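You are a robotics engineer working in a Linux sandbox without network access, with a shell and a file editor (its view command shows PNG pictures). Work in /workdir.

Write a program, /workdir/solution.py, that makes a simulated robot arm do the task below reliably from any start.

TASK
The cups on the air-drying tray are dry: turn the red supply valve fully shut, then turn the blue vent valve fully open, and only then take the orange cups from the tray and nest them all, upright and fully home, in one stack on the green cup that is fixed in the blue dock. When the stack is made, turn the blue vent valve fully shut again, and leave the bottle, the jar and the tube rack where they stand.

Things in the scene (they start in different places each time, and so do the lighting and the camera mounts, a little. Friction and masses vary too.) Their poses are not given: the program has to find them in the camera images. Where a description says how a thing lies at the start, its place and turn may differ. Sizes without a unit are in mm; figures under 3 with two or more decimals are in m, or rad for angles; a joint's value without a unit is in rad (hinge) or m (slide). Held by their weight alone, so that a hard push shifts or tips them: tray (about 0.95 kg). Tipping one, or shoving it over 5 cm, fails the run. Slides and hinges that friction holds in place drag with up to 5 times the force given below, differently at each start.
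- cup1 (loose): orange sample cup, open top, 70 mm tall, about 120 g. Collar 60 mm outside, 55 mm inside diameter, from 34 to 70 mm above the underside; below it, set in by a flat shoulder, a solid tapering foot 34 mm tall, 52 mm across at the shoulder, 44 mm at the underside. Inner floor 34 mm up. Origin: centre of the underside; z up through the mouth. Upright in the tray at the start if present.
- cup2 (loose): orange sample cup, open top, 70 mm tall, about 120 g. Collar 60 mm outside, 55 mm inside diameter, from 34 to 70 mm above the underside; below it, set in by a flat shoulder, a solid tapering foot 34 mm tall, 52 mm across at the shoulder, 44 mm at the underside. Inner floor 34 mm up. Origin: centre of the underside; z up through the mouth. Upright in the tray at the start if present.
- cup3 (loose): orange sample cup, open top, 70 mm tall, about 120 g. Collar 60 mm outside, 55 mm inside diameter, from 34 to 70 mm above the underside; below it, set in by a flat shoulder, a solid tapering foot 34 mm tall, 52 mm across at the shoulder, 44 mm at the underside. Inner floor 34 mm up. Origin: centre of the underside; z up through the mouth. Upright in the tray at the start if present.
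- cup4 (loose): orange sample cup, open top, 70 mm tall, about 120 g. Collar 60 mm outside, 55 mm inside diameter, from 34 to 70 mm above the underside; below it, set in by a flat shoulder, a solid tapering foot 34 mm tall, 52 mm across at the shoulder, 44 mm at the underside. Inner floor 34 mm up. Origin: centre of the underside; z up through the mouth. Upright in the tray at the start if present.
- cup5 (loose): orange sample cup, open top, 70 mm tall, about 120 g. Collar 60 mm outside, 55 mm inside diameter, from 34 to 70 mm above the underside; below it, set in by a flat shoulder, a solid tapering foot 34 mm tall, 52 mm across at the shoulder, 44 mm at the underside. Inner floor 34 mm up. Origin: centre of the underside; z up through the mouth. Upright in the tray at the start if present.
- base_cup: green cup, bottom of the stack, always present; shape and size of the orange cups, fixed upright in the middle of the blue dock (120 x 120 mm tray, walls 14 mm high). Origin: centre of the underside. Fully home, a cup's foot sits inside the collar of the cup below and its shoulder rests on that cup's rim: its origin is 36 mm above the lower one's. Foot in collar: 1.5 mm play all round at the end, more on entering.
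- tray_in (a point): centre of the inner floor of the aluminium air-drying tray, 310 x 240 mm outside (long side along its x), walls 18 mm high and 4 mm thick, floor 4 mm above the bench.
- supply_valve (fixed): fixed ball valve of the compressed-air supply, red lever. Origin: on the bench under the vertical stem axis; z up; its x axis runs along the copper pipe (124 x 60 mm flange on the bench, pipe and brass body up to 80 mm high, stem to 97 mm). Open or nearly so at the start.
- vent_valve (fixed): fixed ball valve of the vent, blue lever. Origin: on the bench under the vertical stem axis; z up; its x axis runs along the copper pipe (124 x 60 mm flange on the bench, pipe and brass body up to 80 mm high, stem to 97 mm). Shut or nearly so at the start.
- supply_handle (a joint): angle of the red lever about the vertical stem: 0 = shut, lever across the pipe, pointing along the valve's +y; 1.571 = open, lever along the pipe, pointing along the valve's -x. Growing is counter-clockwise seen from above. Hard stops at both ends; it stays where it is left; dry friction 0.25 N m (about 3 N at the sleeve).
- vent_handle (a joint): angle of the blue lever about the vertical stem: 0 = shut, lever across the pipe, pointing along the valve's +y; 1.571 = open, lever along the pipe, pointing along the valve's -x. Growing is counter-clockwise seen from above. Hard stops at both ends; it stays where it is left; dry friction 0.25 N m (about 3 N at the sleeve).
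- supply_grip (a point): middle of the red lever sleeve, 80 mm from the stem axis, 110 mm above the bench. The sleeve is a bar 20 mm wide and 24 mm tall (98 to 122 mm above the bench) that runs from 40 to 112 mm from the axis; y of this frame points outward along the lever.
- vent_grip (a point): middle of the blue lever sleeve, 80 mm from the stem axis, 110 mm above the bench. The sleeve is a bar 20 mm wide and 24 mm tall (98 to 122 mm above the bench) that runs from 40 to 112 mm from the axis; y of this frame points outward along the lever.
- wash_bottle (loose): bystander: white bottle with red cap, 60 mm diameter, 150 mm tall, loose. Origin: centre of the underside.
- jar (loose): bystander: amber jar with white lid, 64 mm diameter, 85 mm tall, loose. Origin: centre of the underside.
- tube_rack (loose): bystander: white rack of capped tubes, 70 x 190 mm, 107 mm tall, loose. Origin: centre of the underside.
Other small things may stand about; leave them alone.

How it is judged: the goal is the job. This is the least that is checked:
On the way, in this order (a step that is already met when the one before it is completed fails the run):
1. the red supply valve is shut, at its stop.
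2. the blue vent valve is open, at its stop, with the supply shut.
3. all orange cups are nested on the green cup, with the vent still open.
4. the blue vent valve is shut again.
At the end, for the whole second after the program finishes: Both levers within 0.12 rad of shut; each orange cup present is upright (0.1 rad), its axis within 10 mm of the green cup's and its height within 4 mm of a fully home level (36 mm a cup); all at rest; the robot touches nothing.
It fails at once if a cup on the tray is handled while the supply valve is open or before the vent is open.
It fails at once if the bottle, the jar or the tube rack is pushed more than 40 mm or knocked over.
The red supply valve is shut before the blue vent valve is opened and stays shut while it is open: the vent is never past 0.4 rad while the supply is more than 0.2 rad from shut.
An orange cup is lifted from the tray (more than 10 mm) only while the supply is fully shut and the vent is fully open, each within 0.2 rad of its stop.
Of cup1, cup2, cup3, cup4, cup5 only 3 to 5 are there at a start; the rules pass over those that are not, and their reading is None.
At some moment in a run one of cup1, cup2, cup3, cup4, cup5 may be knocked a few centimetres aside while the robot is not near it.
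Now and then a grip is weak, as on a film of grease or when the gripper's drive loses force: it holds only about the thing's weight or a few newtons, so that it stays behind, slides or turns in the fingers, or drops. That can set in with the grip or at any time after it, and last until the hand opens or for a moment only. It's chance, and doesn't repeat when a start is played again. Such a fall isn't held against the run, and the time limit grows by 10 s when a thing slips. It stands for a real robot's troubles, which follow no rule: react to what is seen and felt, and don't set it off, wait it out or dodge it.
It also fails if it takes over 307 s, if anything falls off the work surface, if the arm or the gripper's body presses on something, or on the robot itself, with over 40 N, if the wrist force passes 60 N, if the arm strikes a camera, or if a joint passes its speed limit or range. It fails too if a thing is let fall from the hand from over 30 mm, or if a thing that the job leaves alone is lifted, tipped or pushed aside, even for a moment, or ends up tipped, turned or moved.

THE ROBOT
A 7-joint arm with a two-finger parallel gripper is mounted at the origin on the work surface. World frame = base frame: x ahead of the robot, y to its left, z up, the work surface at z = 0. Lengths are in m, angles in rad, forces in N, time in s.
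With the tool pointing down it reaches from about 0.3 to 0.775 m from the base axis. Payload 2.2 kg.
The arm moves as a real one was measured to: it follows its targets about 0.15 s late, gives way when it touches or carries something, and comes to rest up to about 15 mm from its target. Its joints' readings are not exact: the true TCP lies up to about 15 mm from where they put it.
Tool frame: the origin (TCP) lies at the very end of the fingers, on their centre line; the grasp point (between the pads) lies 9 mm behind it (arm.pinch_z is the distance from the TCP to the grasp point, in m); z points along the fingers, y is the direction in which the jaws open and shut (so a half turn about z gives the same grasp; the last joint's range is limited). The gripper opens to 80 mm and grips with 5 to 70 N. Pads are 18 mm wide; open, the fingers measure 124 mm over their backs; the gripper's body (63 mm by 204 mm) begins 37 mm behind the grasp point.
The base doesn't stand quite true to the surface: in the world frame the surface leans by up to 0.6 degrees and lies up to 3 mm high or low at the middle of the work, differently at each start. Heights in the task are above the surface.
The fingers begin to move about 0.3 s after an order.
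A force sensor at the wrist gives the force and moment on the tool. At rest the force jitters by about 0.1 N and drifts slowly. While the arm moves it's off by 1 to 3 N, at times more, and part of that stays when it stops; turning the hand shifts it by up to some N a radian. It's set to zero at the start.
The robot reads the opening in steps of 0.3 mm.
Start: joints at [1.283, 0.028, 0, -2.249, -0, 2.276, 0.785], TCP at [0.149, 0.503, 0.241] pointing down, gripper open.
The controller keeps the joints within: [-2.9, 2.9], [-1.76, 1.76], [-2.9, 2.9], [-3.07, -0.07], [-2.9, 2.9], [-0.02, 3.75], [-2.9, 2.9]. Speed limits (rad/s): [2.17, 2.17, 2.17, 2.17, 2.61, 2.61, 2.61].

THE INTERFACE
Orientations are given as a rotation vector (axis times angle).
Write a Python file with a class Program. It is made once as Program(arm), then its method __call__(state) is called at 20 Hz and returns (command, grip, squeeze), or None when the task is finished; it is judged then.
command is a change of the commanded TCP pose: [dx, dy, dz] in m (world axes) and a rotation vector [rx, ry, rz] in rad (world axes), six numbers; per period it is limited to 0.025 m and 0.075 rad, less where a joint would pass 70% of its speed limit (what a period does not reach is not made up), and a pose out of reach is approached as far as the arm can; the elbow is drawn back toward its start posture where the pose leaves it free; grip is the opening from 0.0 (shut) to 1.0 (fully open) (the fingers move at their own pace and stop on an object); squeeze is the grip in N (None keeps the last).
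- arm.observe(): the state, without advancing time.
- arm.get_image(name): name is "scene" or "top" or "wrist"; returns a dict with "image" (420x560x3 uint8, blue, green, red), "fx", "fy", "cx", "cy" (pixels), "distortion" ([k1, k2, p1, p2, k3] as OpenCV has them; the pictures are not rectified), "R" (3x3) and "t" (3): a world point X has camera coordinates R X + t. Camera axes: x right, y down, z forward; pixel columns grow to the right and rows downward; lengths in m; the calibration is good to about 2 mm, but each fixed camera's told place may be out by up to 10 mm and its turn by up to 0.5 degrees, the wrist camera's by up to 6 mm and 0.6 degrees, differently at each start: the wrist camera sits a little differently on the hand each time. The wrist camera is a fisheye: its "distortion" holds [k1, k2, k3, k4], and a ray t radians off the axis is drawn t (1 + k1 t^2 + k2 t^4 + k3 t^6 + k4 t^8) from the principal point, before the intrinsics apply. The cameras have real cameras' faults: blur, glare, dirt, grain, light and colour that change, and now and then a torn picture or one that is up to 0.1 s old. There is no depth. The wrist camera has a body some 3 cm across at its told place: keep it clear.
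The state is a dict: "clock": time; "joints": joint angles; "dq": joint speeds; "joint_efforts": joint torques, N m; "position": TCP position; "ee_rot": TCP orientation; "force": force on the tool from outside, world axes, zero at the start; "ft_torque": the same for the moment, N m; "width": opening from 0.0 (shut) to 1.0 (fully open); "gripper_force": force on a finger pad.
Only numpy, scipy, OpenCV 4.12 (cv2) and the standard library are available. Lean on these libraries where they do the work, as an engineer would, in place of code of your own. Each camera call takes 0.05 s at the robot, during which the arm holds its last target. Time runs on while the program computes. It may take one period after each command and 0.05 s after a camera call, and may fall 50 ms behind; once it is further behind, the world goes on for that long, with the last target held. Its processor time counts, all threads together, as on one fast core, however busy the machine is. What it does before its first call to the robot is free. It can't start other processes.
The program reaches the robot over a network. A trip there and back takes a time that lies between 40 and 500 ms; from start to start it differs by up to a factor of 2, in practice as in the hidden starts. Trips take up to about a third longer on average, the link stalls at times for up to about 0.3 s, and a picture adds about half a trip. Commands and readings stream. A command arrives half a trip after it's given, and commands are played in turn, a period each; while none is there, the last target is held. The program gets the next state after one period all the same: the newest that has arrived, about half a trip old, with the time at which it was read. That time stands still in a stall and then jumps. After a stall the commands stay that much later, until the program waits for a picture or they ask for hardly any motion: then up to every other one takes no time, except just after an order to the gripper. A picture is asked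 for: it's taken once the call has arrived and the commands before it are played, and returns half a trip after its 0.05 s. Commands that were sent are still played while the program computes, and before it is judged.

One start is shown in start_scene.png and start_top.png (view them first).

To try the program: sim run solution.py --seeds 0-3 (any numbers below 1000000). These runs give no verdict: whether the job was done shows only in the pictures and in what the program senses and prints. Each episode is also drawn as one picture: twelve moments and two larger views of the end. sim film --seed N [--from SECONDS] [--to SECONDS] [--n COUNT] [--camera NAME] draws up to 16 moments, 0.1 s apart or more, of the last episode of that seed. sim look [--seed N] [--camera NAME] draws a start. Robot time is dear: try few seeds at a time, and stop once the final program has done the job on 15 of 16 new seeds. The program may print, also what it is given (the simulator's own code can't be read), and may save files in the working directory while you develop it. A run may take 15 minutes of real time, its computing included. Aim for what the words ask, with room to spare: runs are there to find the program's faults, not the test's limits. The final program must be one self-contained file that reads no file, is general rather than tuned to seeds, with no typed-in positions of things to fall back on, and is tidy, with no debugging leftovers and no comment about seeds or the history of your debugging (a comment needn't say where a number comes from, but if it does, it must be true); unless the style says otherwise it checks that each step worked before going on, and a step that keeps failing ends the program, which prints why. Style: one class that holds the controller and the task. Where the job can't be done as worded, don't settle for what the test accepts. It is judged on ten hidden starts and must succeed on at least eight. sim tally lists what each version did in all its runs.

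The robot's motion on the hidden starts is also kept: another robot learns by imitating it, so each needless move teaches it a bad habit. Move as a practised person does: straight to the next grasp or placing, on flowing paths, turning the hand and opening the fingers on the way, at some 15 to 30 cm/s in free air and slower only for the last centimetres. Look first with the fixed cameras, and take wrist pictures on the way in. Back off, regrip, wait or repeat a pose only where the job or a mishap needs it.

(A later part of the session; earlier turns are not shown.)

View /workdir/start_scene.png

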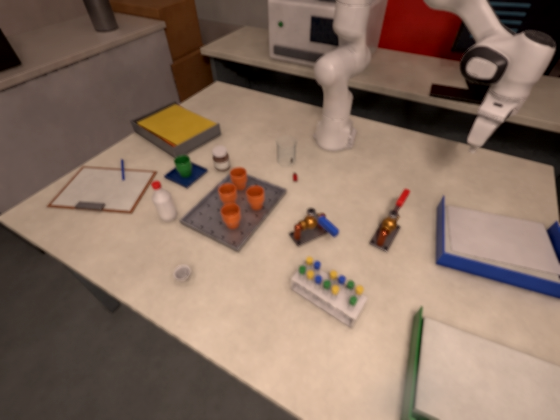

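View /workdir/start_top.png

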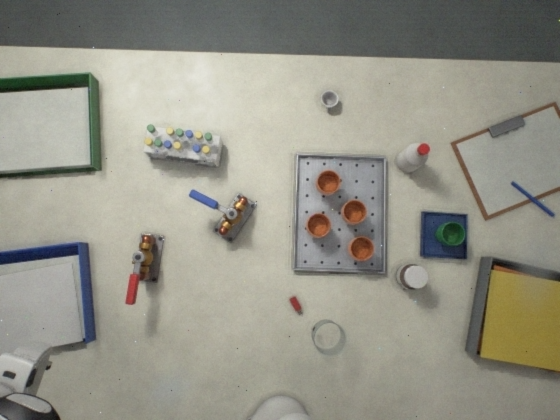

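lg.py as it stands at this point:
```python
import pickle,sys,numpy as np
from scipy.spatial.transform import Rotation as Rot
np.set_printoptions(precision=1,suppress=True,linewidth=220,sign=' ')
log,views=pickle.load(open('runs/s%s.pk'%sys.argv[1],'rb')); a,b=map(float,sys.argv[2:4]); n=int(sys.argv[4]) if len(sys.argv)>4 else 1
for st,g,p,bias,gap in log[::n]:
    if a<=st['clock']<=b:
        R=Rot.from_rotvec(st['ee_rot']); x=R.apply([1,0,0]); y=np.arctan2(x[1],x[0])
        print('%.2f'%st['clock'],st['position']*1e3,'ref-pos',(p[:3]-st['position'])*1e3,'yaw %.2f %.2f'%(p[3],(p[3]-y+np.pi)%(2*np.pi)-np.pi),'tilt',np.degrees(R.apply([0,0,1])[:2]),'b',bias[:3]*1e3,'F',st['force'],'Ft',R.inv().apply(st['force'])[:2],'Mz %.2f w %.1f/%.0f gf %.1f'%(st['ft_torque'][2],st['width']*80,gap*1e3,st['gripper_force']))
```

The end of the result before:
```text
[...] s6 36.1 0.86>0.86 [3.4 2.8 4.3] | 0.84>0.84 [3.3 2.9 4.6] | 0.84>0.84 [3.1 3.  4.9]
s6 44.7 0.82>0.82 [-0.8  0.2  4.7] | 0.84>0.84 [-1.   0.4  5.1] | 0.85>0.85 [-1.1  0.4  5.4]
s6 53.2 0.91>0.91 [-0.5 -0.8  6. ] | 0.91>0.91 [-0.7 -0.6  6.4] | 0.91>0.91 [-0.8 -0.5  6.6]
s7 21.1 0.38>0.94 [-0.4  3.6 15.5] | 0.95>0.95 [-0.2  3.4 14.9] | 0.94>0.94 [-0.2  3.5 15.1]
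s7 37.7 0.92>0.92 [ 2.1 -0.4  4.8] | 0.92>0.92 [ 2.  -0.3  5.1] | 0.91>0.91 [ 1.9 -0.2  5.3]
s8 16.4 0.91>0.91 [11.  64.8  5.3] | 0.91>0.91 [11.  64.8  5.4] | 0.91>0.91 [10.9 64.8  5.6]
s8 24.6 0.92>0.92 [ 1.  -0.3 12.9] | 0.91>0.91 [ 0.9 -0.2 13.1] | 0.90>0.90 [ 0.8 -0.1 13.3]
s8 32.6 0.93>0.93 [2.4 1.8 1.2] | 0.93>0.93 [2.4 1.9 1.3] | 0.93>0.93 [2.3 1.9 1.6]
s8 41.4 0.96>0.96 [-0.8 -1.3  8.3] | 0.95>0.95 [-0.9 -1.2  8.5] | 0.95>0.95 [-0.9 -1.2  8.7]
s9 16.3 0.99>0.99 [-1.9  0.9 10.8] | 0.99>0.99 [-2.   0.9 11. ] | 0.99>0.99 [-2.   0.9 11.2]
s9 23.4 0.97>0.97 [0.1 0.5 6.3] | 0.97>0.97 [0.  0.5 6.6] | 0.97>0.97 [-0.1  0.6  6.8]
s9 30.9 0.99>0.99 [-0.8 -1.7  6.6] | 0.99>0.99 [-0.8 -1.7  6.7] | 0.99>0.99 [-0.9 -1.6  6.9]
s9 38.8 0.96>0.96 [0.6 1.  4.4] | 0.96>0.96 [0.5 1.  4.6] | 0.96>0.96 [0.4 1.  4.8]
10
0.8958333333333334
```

```bash
cd /workdir && python3 lg.py 12 29.1 33.6 2| cut -c1-200; python3 lg.py 11 18.4 23 2 | cut -c1-200
```

```text
29.12 [506.7 -98.1  60.8] ref-pos [ 1.3  6.  -4. ] yaw 2.45 0.00 tilt [-0.3  0. ] b [ 1.2 -0.3 -1. ] F [-0.2  0.1 -0.1] Ft [ 0.3 -0. ] Mz 0.01 w 80.1/0 gf 0.0
29.23 [506.9 -97.5  55.2] ref-pos [ 1.1  5.3  1.6] yaw 2.45 0.00 tilt [-0.3  0. ] b [ 1.3  0.2 -0.9] F [-0.6 -0.1 -0.5] Ft [ 0.4 -0.5] Mz -0.00 w 80.1/0 gf 0.0
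29.32 [507.4 -97.   54. ] ref-pos [ 0.6  4.8  2.9] yaw 2.45 -0.00 tilt [-0.3  0. ] b [ 1.4  0.7 -0.7] F [-0.   0.1 -0.1] Ft [ 0.1  0. ] Mz -0.00 w 74.7/0 gf 0.0
29.43 [508.5 -96.5  54.6] ref-pos [-0.6  4.3  2.3] yaw 2.45 -0.00 tilt [-0.2  0. ] b [ 1.4  1.1 -0.4] F [ 0.   0.3  0. ] Ft [ 0.2  0.2] Mz -0.02 w 65.2/0 gf 0.1
29.52 [508.9 -96.   54.8] ref-pos [-0.9  3.8  8.1] yaw 2.45 -0.00 tilt [-0.1 -0. ] b [ 1.3  1.5 -0.3] F [-0.2 -0.1 -0.7] Ft [ 0.1 -0.2] Mz -0.01 w 60.4/0 gf 30.0
29.62 [508.9 -95.8  54.8] ref-pos [-1.   3.6 22.1] yaw 2.45 -0.00 tilt [-0.1 -0. ] b [ 1.2  1.9 -0.2] F [-0.2 -0.2 -0.7] Ft [ 0.  -0.3] Mz -0.01 w 60.4/0 gf 30.0
29.73 [509.3 -95.7  55.1] ref-pos [-1.3  3.5 41.8] yaw 2.45 -0.00 tilt [-0.1 -0. ] b [ 1.1  2.1 -0.2] F [-0.4 -0.  -0.8] Ft [ 0.3 -0.3] Mz 0.03 w 59.5/0 gf 5.4
29.82 [511.  -95.7  59.4] ref-pos [-3.   3.5 57.4] yaw 2.45 -0.00 tilt [ 0.2 -0.1] b [ 1.   2.3 -0.2] F [-0.4 -0.3 -1.1] Ft [ 0.1 -0.4] Mz -0.00 w 59.5/0 gf 4.5
29.93 [512.1 -95.9  71.8] ref-pos [-4.1  3.7 64.9] yaw 2.45 -0.00 tilt [ 0.2 -0.1] b [ 0.8  2.5 -0.2] F [-0.1 -1.  -1.4] Ft [-0.6 -0.8] Mz 0.00 w 59.5/0 gf 4.5
30.02 [513.2 -96.2  92.4] ref-pos [-4.2 -3.7 58.2] yaw 2.45 -0.00 tilt [ 0.2 -0.2] b [ 0.6  2.6 -0.2] F [ 0.4  0.9 -1.2] Ft [ 0.3  1. ] Mz 0.00 w 49.3/0 gf 0.0
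30.12 [513.6 -96.1 116.7] ref-pos [ 0.  -0.1 -2.3] yaw 2.46 0.01 tilt [ 0.3 -0.2] b [ 0.4  2.7 -0.2] F [-0.6  0.4  0.4] Ft [ 0.7 -0.1] Mz -0.00 w 29.3/80 gf 0.0
30.23 [513.  -96.  139.7] ref-pos [  0.5  -0.2 -25.2] yaw 2.46 0.01 tilt [ 0.4 -0.3] b [ 0.2  2.8 -0.2] F [-0.5  0.3  0.5] Ft [ 0.5 -0.1] Mz -0.01 w 9.5/80 gf 0.0
30.32 [513.7 -97.  154.3] ref-pos [ -0.2   0.9 -39.9] yaw 2.46 0.01 tilt [ 0.8 -0.3] b [-0.   2.8 -0.3] F [ 1.2 -0.9  5.4] Ft [-1.6  0.1] Mz 0.00 w 1.3/80 gf 0.0
30.43 [511.4 -96.6 142.1] ref-pos [  2.2   0.4 -27.6] yaw 2.46 0.00 tilt [ 0.1 -0.2] b [ 0.   2.7 -0.4] F [-0.6 -0.7  1.6] Ft [ 0.1 -0.9] Mz -0.00 w 0.3/80 gf 0.0
30.52 [509.  -95.  120.1] ref-pos [ 4.6 -1.2 -5.6] yaw 2.46 0.00 tilt [-0.8  0. ] b [ 0.3  2.7 -0.5] F [-1.   0.2 -1.6] Ft [ 0.9 -0.5] Mz -0.00 w 2.2/80 gf 0.0
30.62 [509.6 -94.7 109.1] ref-pos [ 4.  -1.5  5.4] yaw 2.46 0.00 tilt [-1.   0.1] b [ 0.8  2.5 -0.2] F [-0.7 -0.4 -1.7] Ft [ 0.3 -0.7] Mz 0.00 w 10.5/80 gf 0.0
30.73 [512.6 -95.3 109.8] ref-pos [ 1.  -0.9  4.7] yaw 2.46 0.00 tilt [-0.7  0.1] b [ 1.   2.4  0.4] F [-0.4  0.4  0.1] Ft [ 0.6  0.1] Mz -0.00 w 20.0/80 gf 0.0
30.82 [515.5 -95.8 112.2] ref-pos [-1.9 -0.3  2.3] yaw 2.46 0.00 tilt [-0.3 -0. ] b [ 0.8  2.4  0.6] F [ 0.2  0.6  0.2] Ft [ 0.2  0.5] Mz -0.01 w 30.2/80 gf 0.0
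30.93 [516.  -95.9 112.7] ref-pos [-2.5 -0.2  1.8] yaw 2.46 0.00 tilt [-0.3 -0. ] b [ 0.6  2.4  0.8] F [-0.3 -0.1  0.2] Ft [ 0.1 -0.2] Mz -0.01 w 40.1/80 gf 0.0
31.02 [516.  -95.9 112.7] ref-pos [-2.5 -0.2  1.8] yaw 2.46 0.00 tilt [-0.3 -0. ] b [ 0.3  2.3  1. ] F [-0.3  0.   0.2] Ft [ 0.2 -0.1] Mz -0.00 w 49.9/80 gf 0.0
31.12 [516.  -95.9 112.7] ref-pos [-2.5 -0.2  1.8] yaw 2.46 0.00 tilt [-0.3 -0. ] b [ 0.1  2.3  1.2] F [-0.3  0.1  0.2] Ft [ 0.3 -0.2] Mz -0.01 w 59.8/80 gf 0.0
31.23 [516.1 -96.  112.8] ref-pos [-3.6  0.6  2.6] yaw 2.46 -0.00 tilt [-0.3 -0. ] b [-0.2  2.3  1.3] F [-0.1  0.1  0.2] Ft [ 0.1 -0. ] Mz -0.01 w 70.0/80 gf 0.0
31.32 [516.1 -96.  112.9] ref-pos [-6.2  2.4  3. ] yaw 2.46 -0.01 tilt [-0.3 -0. ] b [-0.4  2.3  1.5] F [-0.2  0.   0.1] Ft [ 0.2 -0.1] Mz -0.02 w 78.2/80 gf 0.0
31.80 [511.5 -93.8 120.3] ref-pos [-4.5  2.4 -7.6] yaw 2.45 -0.01 tilt [ 0.1 -0.1] b [-0.4  2.2  1.1] F [-0.2 -0.4  0.3] Ft [-0.1 -0.4] Mz 0.00 w 80.1/80 gf 0.0
31.90 [511.  -93.7 120.2] ref-pos [ -4.8   2.9 -16.5] yaw 2.45 -0.01 tilt [ 0.1 -0.1] b [-0.4  2.2  0.9] F [ 0.1 -0.2  0.5] Ft [-0.2 -0.1] Mz 0.02 w 80.1/80 gf 0.0
32.00 [509.2 -93.  118.8] ref-pos [ -3.2   2.4 -24.9] yaw 2.45 -0.01 tilt [ 0.1 -0.1] b [-0.4  2.1  0.9] F [ 0.  -0.6  0.6] Ft [-0.4 -0.5] Mz -0.00 w 80.1/80 gf 0.0
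32.10 [506.  -91.1 115.1] ref-pos [  0.    0.5 -31.2] yaw 2.45 -0.01 tilt [ 0.2 -0.1] b [-0.3  2.1  0.9] F [-0.4  0.4  0.8] Ft [ 0.5  0. ] Mz 0.00 w 80.1/80 gf 0.0
32.20 [503.6 -89.1 108.4] ref-pos [  2.4  -1.5 -34.6] yaw 2.45 -0.01 tilt [ 0.2 -0.1] b [-0.1  2.   0.9] F [ 0.1 -0.2  0.8] Ft [-0.2 -0.1] Mz 0.01 w 80.1/80 gf 0.0
32.30 [503.  -88.4  98.5] ref-pos [  3.   -2.1 -33.5] yaw 2.45 -0.01 tilt [ 0.2 -0.1] b [ 0.   1.9  0.8] F [-0.1  0.   1.1] Ft [ 0.1 -0.1] Mz 0.00 w 80.1/0 gf 0.0
32.40 [502.9 -88.3  87.3] ref-pos [  3.1  -2.3 -27.2] yaw 2.45 -0.01 tilt [ 0.2 -0.1] b [ 0.3  1.7  0.8] F [-0.1  0.4  0.1] Ft [ 0.4  0.3] Mz 0.02 w 80.1/0 gf 0.0
32.50 [504.  -88.4  76.8] ref-pos [  2.   -2.2 -17.7] yaw 2.45 -0.00 tilt [ 0.2 -0. ] b [ 0.4  1.5  0.8] F [-0.  -0.6 -0.3] Ft [-0.3 -0.5] Mz 0.00 w 80.1/0 gf 0.0
32.58 [504.6 -88.4  68.7] ref-pos [ 1.4 -2.2 -9.6] yaw 2.45 -0.00 tilt [ 0.1 -0. ] b [ 0.6  1.3  0.8] F [-0.2  0.5 -0.1] Ft [ 0.5  0.3] Mz -0.00 w 80.1/0 gf 0.0
32.58 [504.6 -88.4  68.7] ref-pos [ 1.4 -2.2 -9.6] yaw 2.45 -0.00 tilt [ 0.1 -0. ] b [ 0.7  1.1  0.5] F [-0.2  0.5 -0.1] Ft [ 0.5  0.3] Mz -0.00 w 80.1/0 gf 0.0
32.80 [505.5 -88.5  58. ] ref-pos [ 0.6 -2.1  1.1] yaw 2.45 -0.00 tilt [ 0.  0.] b [ 0.8  0.9  0.6] F [-0.4 -0.3 -0.4] Ft [ 0.2 -0.5] Mz -0.00 w 74.7/0 gf 0.0
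32.90 [506.4 -88.6  58.5] ref-pos [-0.4 -2.   0.6] yaw 2.45 -0.00 tilt [ 0.1  0. ] b [ 0.8  0.7  0.7] F [-0.3 -0.   0.2] Ft [ 0.2 -0.2] Mz -0.01 w 65.2/0 gf 0.0
33.00 [507.  -88.8  58.9] ref-pos [-1.  -1.8  2.3] yaw 2.45 -0.00 tilt [ 0.2  0. ] b [ 0.7  0.5  0.7] F [-0.6  0.2 -1.4] Ft [ 0.6 -0.2] Mz -0.01 w 59.5/0 gf 30.0
33.10 [507.  -88.8  58.9] ref-pos [-1.  -1.8 12.3] yaw 2.45 -0.00 tilt [ 0.2  0. ] b [ 0.6  0.4  0.7] F [-0.3 -0.1 -1.4] Ft [ 0.2 -0.2] Mz 0.00 w 59.5/0 gf 30.0
33.20 [507.  -88.9  58.9] ref-pos [-0.9 -1.7 30.3] yaw 2.45 -0.00 tilt [ 0.2  0. ] b [ 0.5  0.2  0.8] F [-0.2 -0.  -1.4] Ft [ 0.1 -0.2] Mz 0.01 w 59.5/0 gf 30.0
33.30 [507.  -89.2  59. ] ref-pos [-1.  -1.4 50.2] yaw 2.45 -0.00 tilt [ 0.2 -0. ] b [ 0.4  0.1  0.8] F [-0.3 -0.1 -2. ] Ft [ 0.2 -0.2] Mz -0.00 w 59.5/0 gf 30.0
33.40 [508.1 -89.6  62.7] ref-pos [-2.1 -1.  66.4] yaw 2.45 -0.00 tilt [ 0.4 -0.1] b [ 0.4  0.1  0.8] F [-0.5  0.2 -2.8] Ft [ 0.5 -0.2] Mz -0.01 w 59.5/0 gf 30.0
33.50 [509.1 -90.1  75. ] ref-pos [-3.1 -0.5 72.3] yaw 2.45 -0.00 tilt [ 0.3 -0.1] b [ 0.3  0.   0.8] F [-0.9  0.2 -3.3] Ft [ 0.9 -0.4] Mz -0.00 w 59.5/0 gf 30.0
33.60 [510.5 -90.5  95.9] ref-pos [-3.6 -7.8 62. ] yaw 2.45 0.00 tilt [ 0.3 -0.1] b [ 0.1  0.   0.8] F [-0.2  0.7 -3.1] Ft [ 0.6  0.4] Mz -0.01 w 59.5/0 gf 30.0
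18.43 [ 494.8 -146.1   54.8] ref-pos [-0.9  0.2  1.3] yaw 2.50 0.01 tilt [-0.2 -0.2] b [ 1.   0.2  0.1] F [ 0.4  0.4  0.3] Ft [-0.1  0.5] Mz 0.00 w 62.0/0 gf 0.6
18.53 [ 495.1 -145.7   54.8] ref-pos [-1.1 -0.2  7.2] yaw 2.50 0.00 tilt [-0.2 -0.2] b [ 0.9  0.2  0.2] F [ 0.2 -0.2 -0.8] Ft [-0.3 -0. ] Mz 0.00 w 60.1/0 gf 30.0
18.63 [ 495.2 -145.2   54.8] ref-pos [-1.3 -0.6 21.2] yaw 2.50 0.00 tilt [-0.2 -0.2] b [ 0.8  0.2  0.2] F [-0.2 -0.1  0.1] Ft [ 0.1 -0.2] Mz 0.10 w 59.8/0 gf 29.7
18.73 [ 495.4 -145.1   54.9] ref-pos [-1.4 -0.8 41.1] yaw 2.50 0.00 tilt [-0.1 -0.1] b [ 0.7  0.1  0.2] F [-0.   0.1 -1. ] Ft [ 0.   0.1] Mz 0.00 w 59.5/0 gf 12.8
18.83 [ 496.7 -145.8   58. ] ref-pos [-2.8 -0.1 58. ] yaw 2.50 0.00 tilt [ 0.1 -0.2] b [ 0.6  0.1  0.3] F [ 0.3 -0.  -1.4] Ft [-0.2  0.2] Mz 0.00 w 59.5/0 gf 12.7
18.93 [ 498.1 -146.6   68.5] ref-pos [-4.1  0.7 67.5] yaw 2.50 0.00 tilt [ 0.2 -0.2] b [ 0.4  0.1  0.3] F [-0.1 -0.6 -1. ] Ft [-0.3 -0.6] Mz 0.00 w 60.1/0 gf 0.0
19.03 [ 499.9 -146.9   88.2] ref-pos [-7.2 -6.7 62.2] yaw 2.50 -0.00 tilt [ 0.3 -0.2] b [ 0.2  0.1  0.3] F [ 0.3 -0.2 -0.6] Ft [-0.4  0.1] Mz 0.00 w 64.9/0 gf 0.0
19.13 [ 500.5 -146.5  112.4] ref-pos [-10.8 -24.9  45.1] yaw 2.50 -0.00 tilt [ 0.4 -0.1] b [ 0.   0.1  0.3] F [-0.   0.9  0.8] Ft [ 0.5  0.7] Mz -0.01 w 65.5/0 gf 0.0
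19.23 [ 499.8 -146.8  136.1] ref-pos [-14.5 -50.3  23.2] yaw 2.50 -0.00 tilt [ 0.5  0.1] b [-0.2  0.1  0.3] F [ 0.2  0.1  1.4] Ft [-0.1  0.2] Mz -0.00 w 65.5/0 gf 0.0
19.33 [ 497.9 -150.5  154.8] ref-pos [-16.9 -72.1   6.2] yaw 2.50 -0.00 tilt [ 0.6  0.1] b [-0.3  0.1  0.3] F [ 0.7  1.6  1.2] Ft [ 0.4  1.7] Mz -0.01 w 65.5/0 gf 0.0
19.43 [ 494.1 -162.8  165.5] ref-pos [-17.5 -85.3  -2.8] yaw 2.50 -0.00 tilt [ 0.7  0.1] b [-0.3  0.1  0.2] F [ 0.1  2.5  0.7] Ft [ 1.4  2.1] Mz 0.00 w 65.5/0 gf 0.0
19.53 [ 488.1 -187.5  168. ] ref-pos [-15.8 -86.2  -3.5] yaw 2.50 0.00 tilt [ 0.6  0. ] b [-0.4  0.1  0.1] F [-0.1  1.   0.2] Ft [ 0.7  0.7] Mz -0.01 w 65.5/0 gf 0.0
19.63 [ 481.2 -217.9  167.1] ref-pos [-13.2 -81.5  -0.9] yaw 2.50 0.00 tilt [ 0.4 -0.1] b [-0.4  0.1 -0.1] F [ 0.  -0.6 -0.1] Ft [-0.4 -0.5] Mz -0.01 w 65.5/0 gf 0.0
19.73 [ 476.2 -246.1  166.5] ref-pos [-12.5 -78.8   1.4] yaw 2.50 0.01 tilt [ 0.2 -0.1] b [-0.4  0.1 -0.1] F [ 0.3 -0.8 -0.9] Ft [-0.7 -0.4] Mz -0.01 w 61.7/0 gf 0.0
19.83 [ 472.7 -271.3  167.3] ref-pos [-12.3 -73.1   1.2] yaw 2.50 0.01 tilt [ 0.1 -0.1] b [-0.4  0.1 -0.2] F [ 0.1 -0.2 -0.4] Ft [-0.2 -0.1] Mz -0.00 w 52.5/0 gf 0.0
19.93 [ 469.2 -295.9  169. ] ref-pos [  1.8  12.4   9.1] yaw 2.50 0.00 tilt [ 0.1 -0.1] b [-0.4  0.1 -0.2] F [-0.  -0.4  0.4] Ft [-0.2 -0.3] Mz -0.01 w 42.6/80 gf 0.0
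20.03 [ 464.8 -321.3  171. ] ref-pos [  6.2  37.7   7. ] yaw 2.50 0.00 tilt [ 0.1 -0.1] b [-0.4  0.1 -0.3] F [-0.2 -0.  -0.6] Ft [ 0.1 -0.1] Mz -0.00 w 32.8/80 gf 0.0
20.13 [ 459.8 -343.2  172.2] ref-pos [ 11.2  59.6   5.9] yaw 2.50 0.01 tilt [ 0.1 -0.2] b [-0.4  0.1 -0.4] F [ 1.6 -4.7  0.3] Ft [-4.1 -2.8] Mz 0.01 w 22.6/80 gf 0.0
20.23 [ 460.1 -335.2  171.6] ref-pos [ 11.   51.6   6.5] yaw 2.50 0.01 tilt [-0.   0.1] b [-0.1  0.2 -0.2] F [-3.2 -6.7  0.8] Ft [-1.5 -7.2] Mz 0.01 w 12.7/80 gf 0.0
20.33 [ 475.8 -296.7  173.9] ref-pos [-4.8 13.2  4.1] yaw 2.50 -0.00 tilt [-0.1  0.7] b [-0.3  0.4  0. ] F [ 1.9  2.7  0.1] Ft [ 0.1  3.2] Mz -0.00 w 6.0/80 gf 0.0
20.43 [ 483.8 -273.6  177.9] ref-pos [-12.8 -10.    0.2] yaw 2.50 -0.01 tilt [-0.1  0.5] b [-1.5 -0.2  0.1] F [ 2.4  3.9  0.6] Ft [ 0.4  4.6] Mz -0.00 w 13.7/80 gf 0.0
20.53 [ 479.8 -275.5  179.9] ref-pos [-8.8 -8.1 -1.9] yaw 2.50 -0.00 tilt [-0.1  0.3] b [-2.5 -1.2 -0. ] F [ 0.   1.   0.1] Ft [ 0.6  0.8] Mz -0.02 w 23.5/80 gf 0.0
20.63 [ 474.3 -283.3  180.1] ref-pos [-3.3 -0.3 -2.1] yaw 2.50 0.01 tilt [-0.2  0.2] b [-2.9 -1.4 -0.2] F [-0.  -1.5 -0.2] Ft [-0.9 -1.2] Mz -0.01 w 33.4/80 gf 0.0
20.73 [ 471.9 -286.3  179.7] ref-pos [-0.9  2.7 -1.6] yaw 2.50 0.02 tilt [-0.3  0.2] b [-3.1 -1.2 -0.4] F [-0.4 -0.5 -0.1] Ft [-0.  -0.7] Mz -0.00 w 43.2/80 gf 0.0
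20.83 [ 471.5 -285.9  179.3] ref-pos [-0.5  2.4 -1.2] yaw 2.50 0.01 tilt [-0.3  0.2] b [-3.1 -0.9 -0.5] F [ 0.1 -0.   0.2] Ft [-0.1  0. ] Mz 0.01 w 53.1/80 gf 0.0
20.93 [ 471.4 -285.4  178.9] ref-pos [-0.4  1.9 -0.9] yaw 2.50 0.01 tilt [-0.4  0.2] b [-3.2 -0.7 -0.6] F [ 0.   0.1  0.2] Ft [ 0.  0.] Mz 0.00 w 63.0/80 gf 0.0
21.57 [ 470.6 -284.4  179. ] ref-pos [ 2.2  8.4 -1.8] yaw 2.51 0.02 tilt [-0.5  0.2] b [-3.1 -0.7 -0.7] F [ 0.3 -0.1  0.1] Ft [-0.3  0.1] Mz 0.02 w 80.1/80 gf 0.0
21.68 [ 470.6 -284.4  179. ] ref-pos [ 6.3 26.  -3.7] yaw 2.53 0.04 tilt [-0.5  0.2] b [-3.1 -0.7 -0.8] F [ 0.1  0.1  0.2] Ft [-0.   0.1] Mz -0.01 w 80.1/80 gf 0.0
21.77 [ 470.3 -284.   178.8] ref-pos [12.4 50.8 -6.4] yaw 2.56 0.06 tilt [-0.5  0.2] b [-3.1 -0.6 -0.8] F [ 0.1 -0.8  0. ] Ft [-0.5 -0.6] Mz -0.01 w 80.1/80 gf 0.0
21.88 [ 469.6 -279.3  177.5] ref-pos [18.9 71.2 -7.9] yaw 2.58 0.08 tilt [-0.5  0.1] b [-3.  -0.6 -0.9] F [-0.5 -1.1  0.6] Ft [-0.2 -1.2] Mz -0.01 w 80.1/80 gf 0.0
21.98 [ 471.7 -265.8  175.1] ref-pos [22.7 83.  -8.4] yaw 2.61 0.09 tilt [-0.2 -0.1] b [-3.  -0.6 -0.9] F [-1.2 -0.9  0.5] Ft [ 0.5 -1.4] Mz -0.01 w 80.1/80 gf 0.0
22.07 [ 476.5 -243.3  172.6] ref-pos [22.7 81.2 -9.3] yaw 2.64 0.08 tilt [-0.  -0.1] b [-2.9 -0.6 -0.9] F [-0.7 -1.3  0.3] Ft [-0.1 -1.4] Mz -0.00 w 80.1/80 gf 0.0
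22.18 [ 483.5 -215.2  170.1] ref-pos [ 18.1  63.8 -13.5] yaw 2.65 0.06 tilt [ 0.1 -0.1] b [-2.9 -0.6 -0.9] F [ 0.1 -0.5  1.4] Ft [-0.4 -0.4] Mz 0.02 w 80.1/80 gf 0.0
22.27 [ 490.1 -187.5  167.6] ref-pos [ 11.9  37.6 -21.1] yaw 2.65 0.03 tilt [ 0.1 -0.1] b [-2.8 -0.6 -0.9] F [ 0.1  0.2 -0.1] Ft [ 0.1  0.2] Mz -0.00 w 80.1/80 gf 0.0
22.38 [ 495.3 -163.8  164.4] ref-pos [  6.6  13.9 -28.9] yaw 2.65 0.01 tilt [ 0.1 -0.1] b [-2.7 -0.6 -0.9] F [-0.3  0.7 -0.5] Ft [ 0.6  0.5] Mz 0.01 w 80.1/80 gf 0.0
22.48 [ 498.  -148.2  159.9] ref-pos [  4.   -1.7 -34.5] yaw 2.65 -0.01 tilt [ 0.1 -0.1] b [-2.6 -0.6 -0.9] F [ 0.2  1.6  0.1] Ft [ 0.6  1.5] Mz -0.00 w 80.1/80 gf 0.0
22.80 [ 496.8 -149.2  125.9] ref-pos [ 5.4 -0.6 -9.5] yaw 2.65 -0.00 tilt [-0.1 -0.3] b [-2.1 -0.7 -0.9] F [ 0.  -0.3 -0.6] Ft [-0.2 -0.3] Mz 0.00 w 80.1/80 gf 0.0
22.90 [ 497.  -149.4  120.5] ref-pos [  5.6  -0.2 -12.7] yaw 2.65 -0.00 tilt [-0.  -0.3] b [-1.7 -0.8 -0.9] F [ 0.  -0.4 -1. ] Ft [-0.2 -0.3] Mz 0.01 w 80.1/80 gf 0.0
23.00 [ 497.5 -149.5  120.5] ref-pos [  5.3   0.1 -22.5] yaw 2.65 -0.00 tilt [ 0.1 -0.3] b [-1.3 -0.8 -0.8] F [-0.3 -0.1  0.3] Ft [ 0.2 -0.2] Mz -0.01 w 80.1/80 gf 0.0
```

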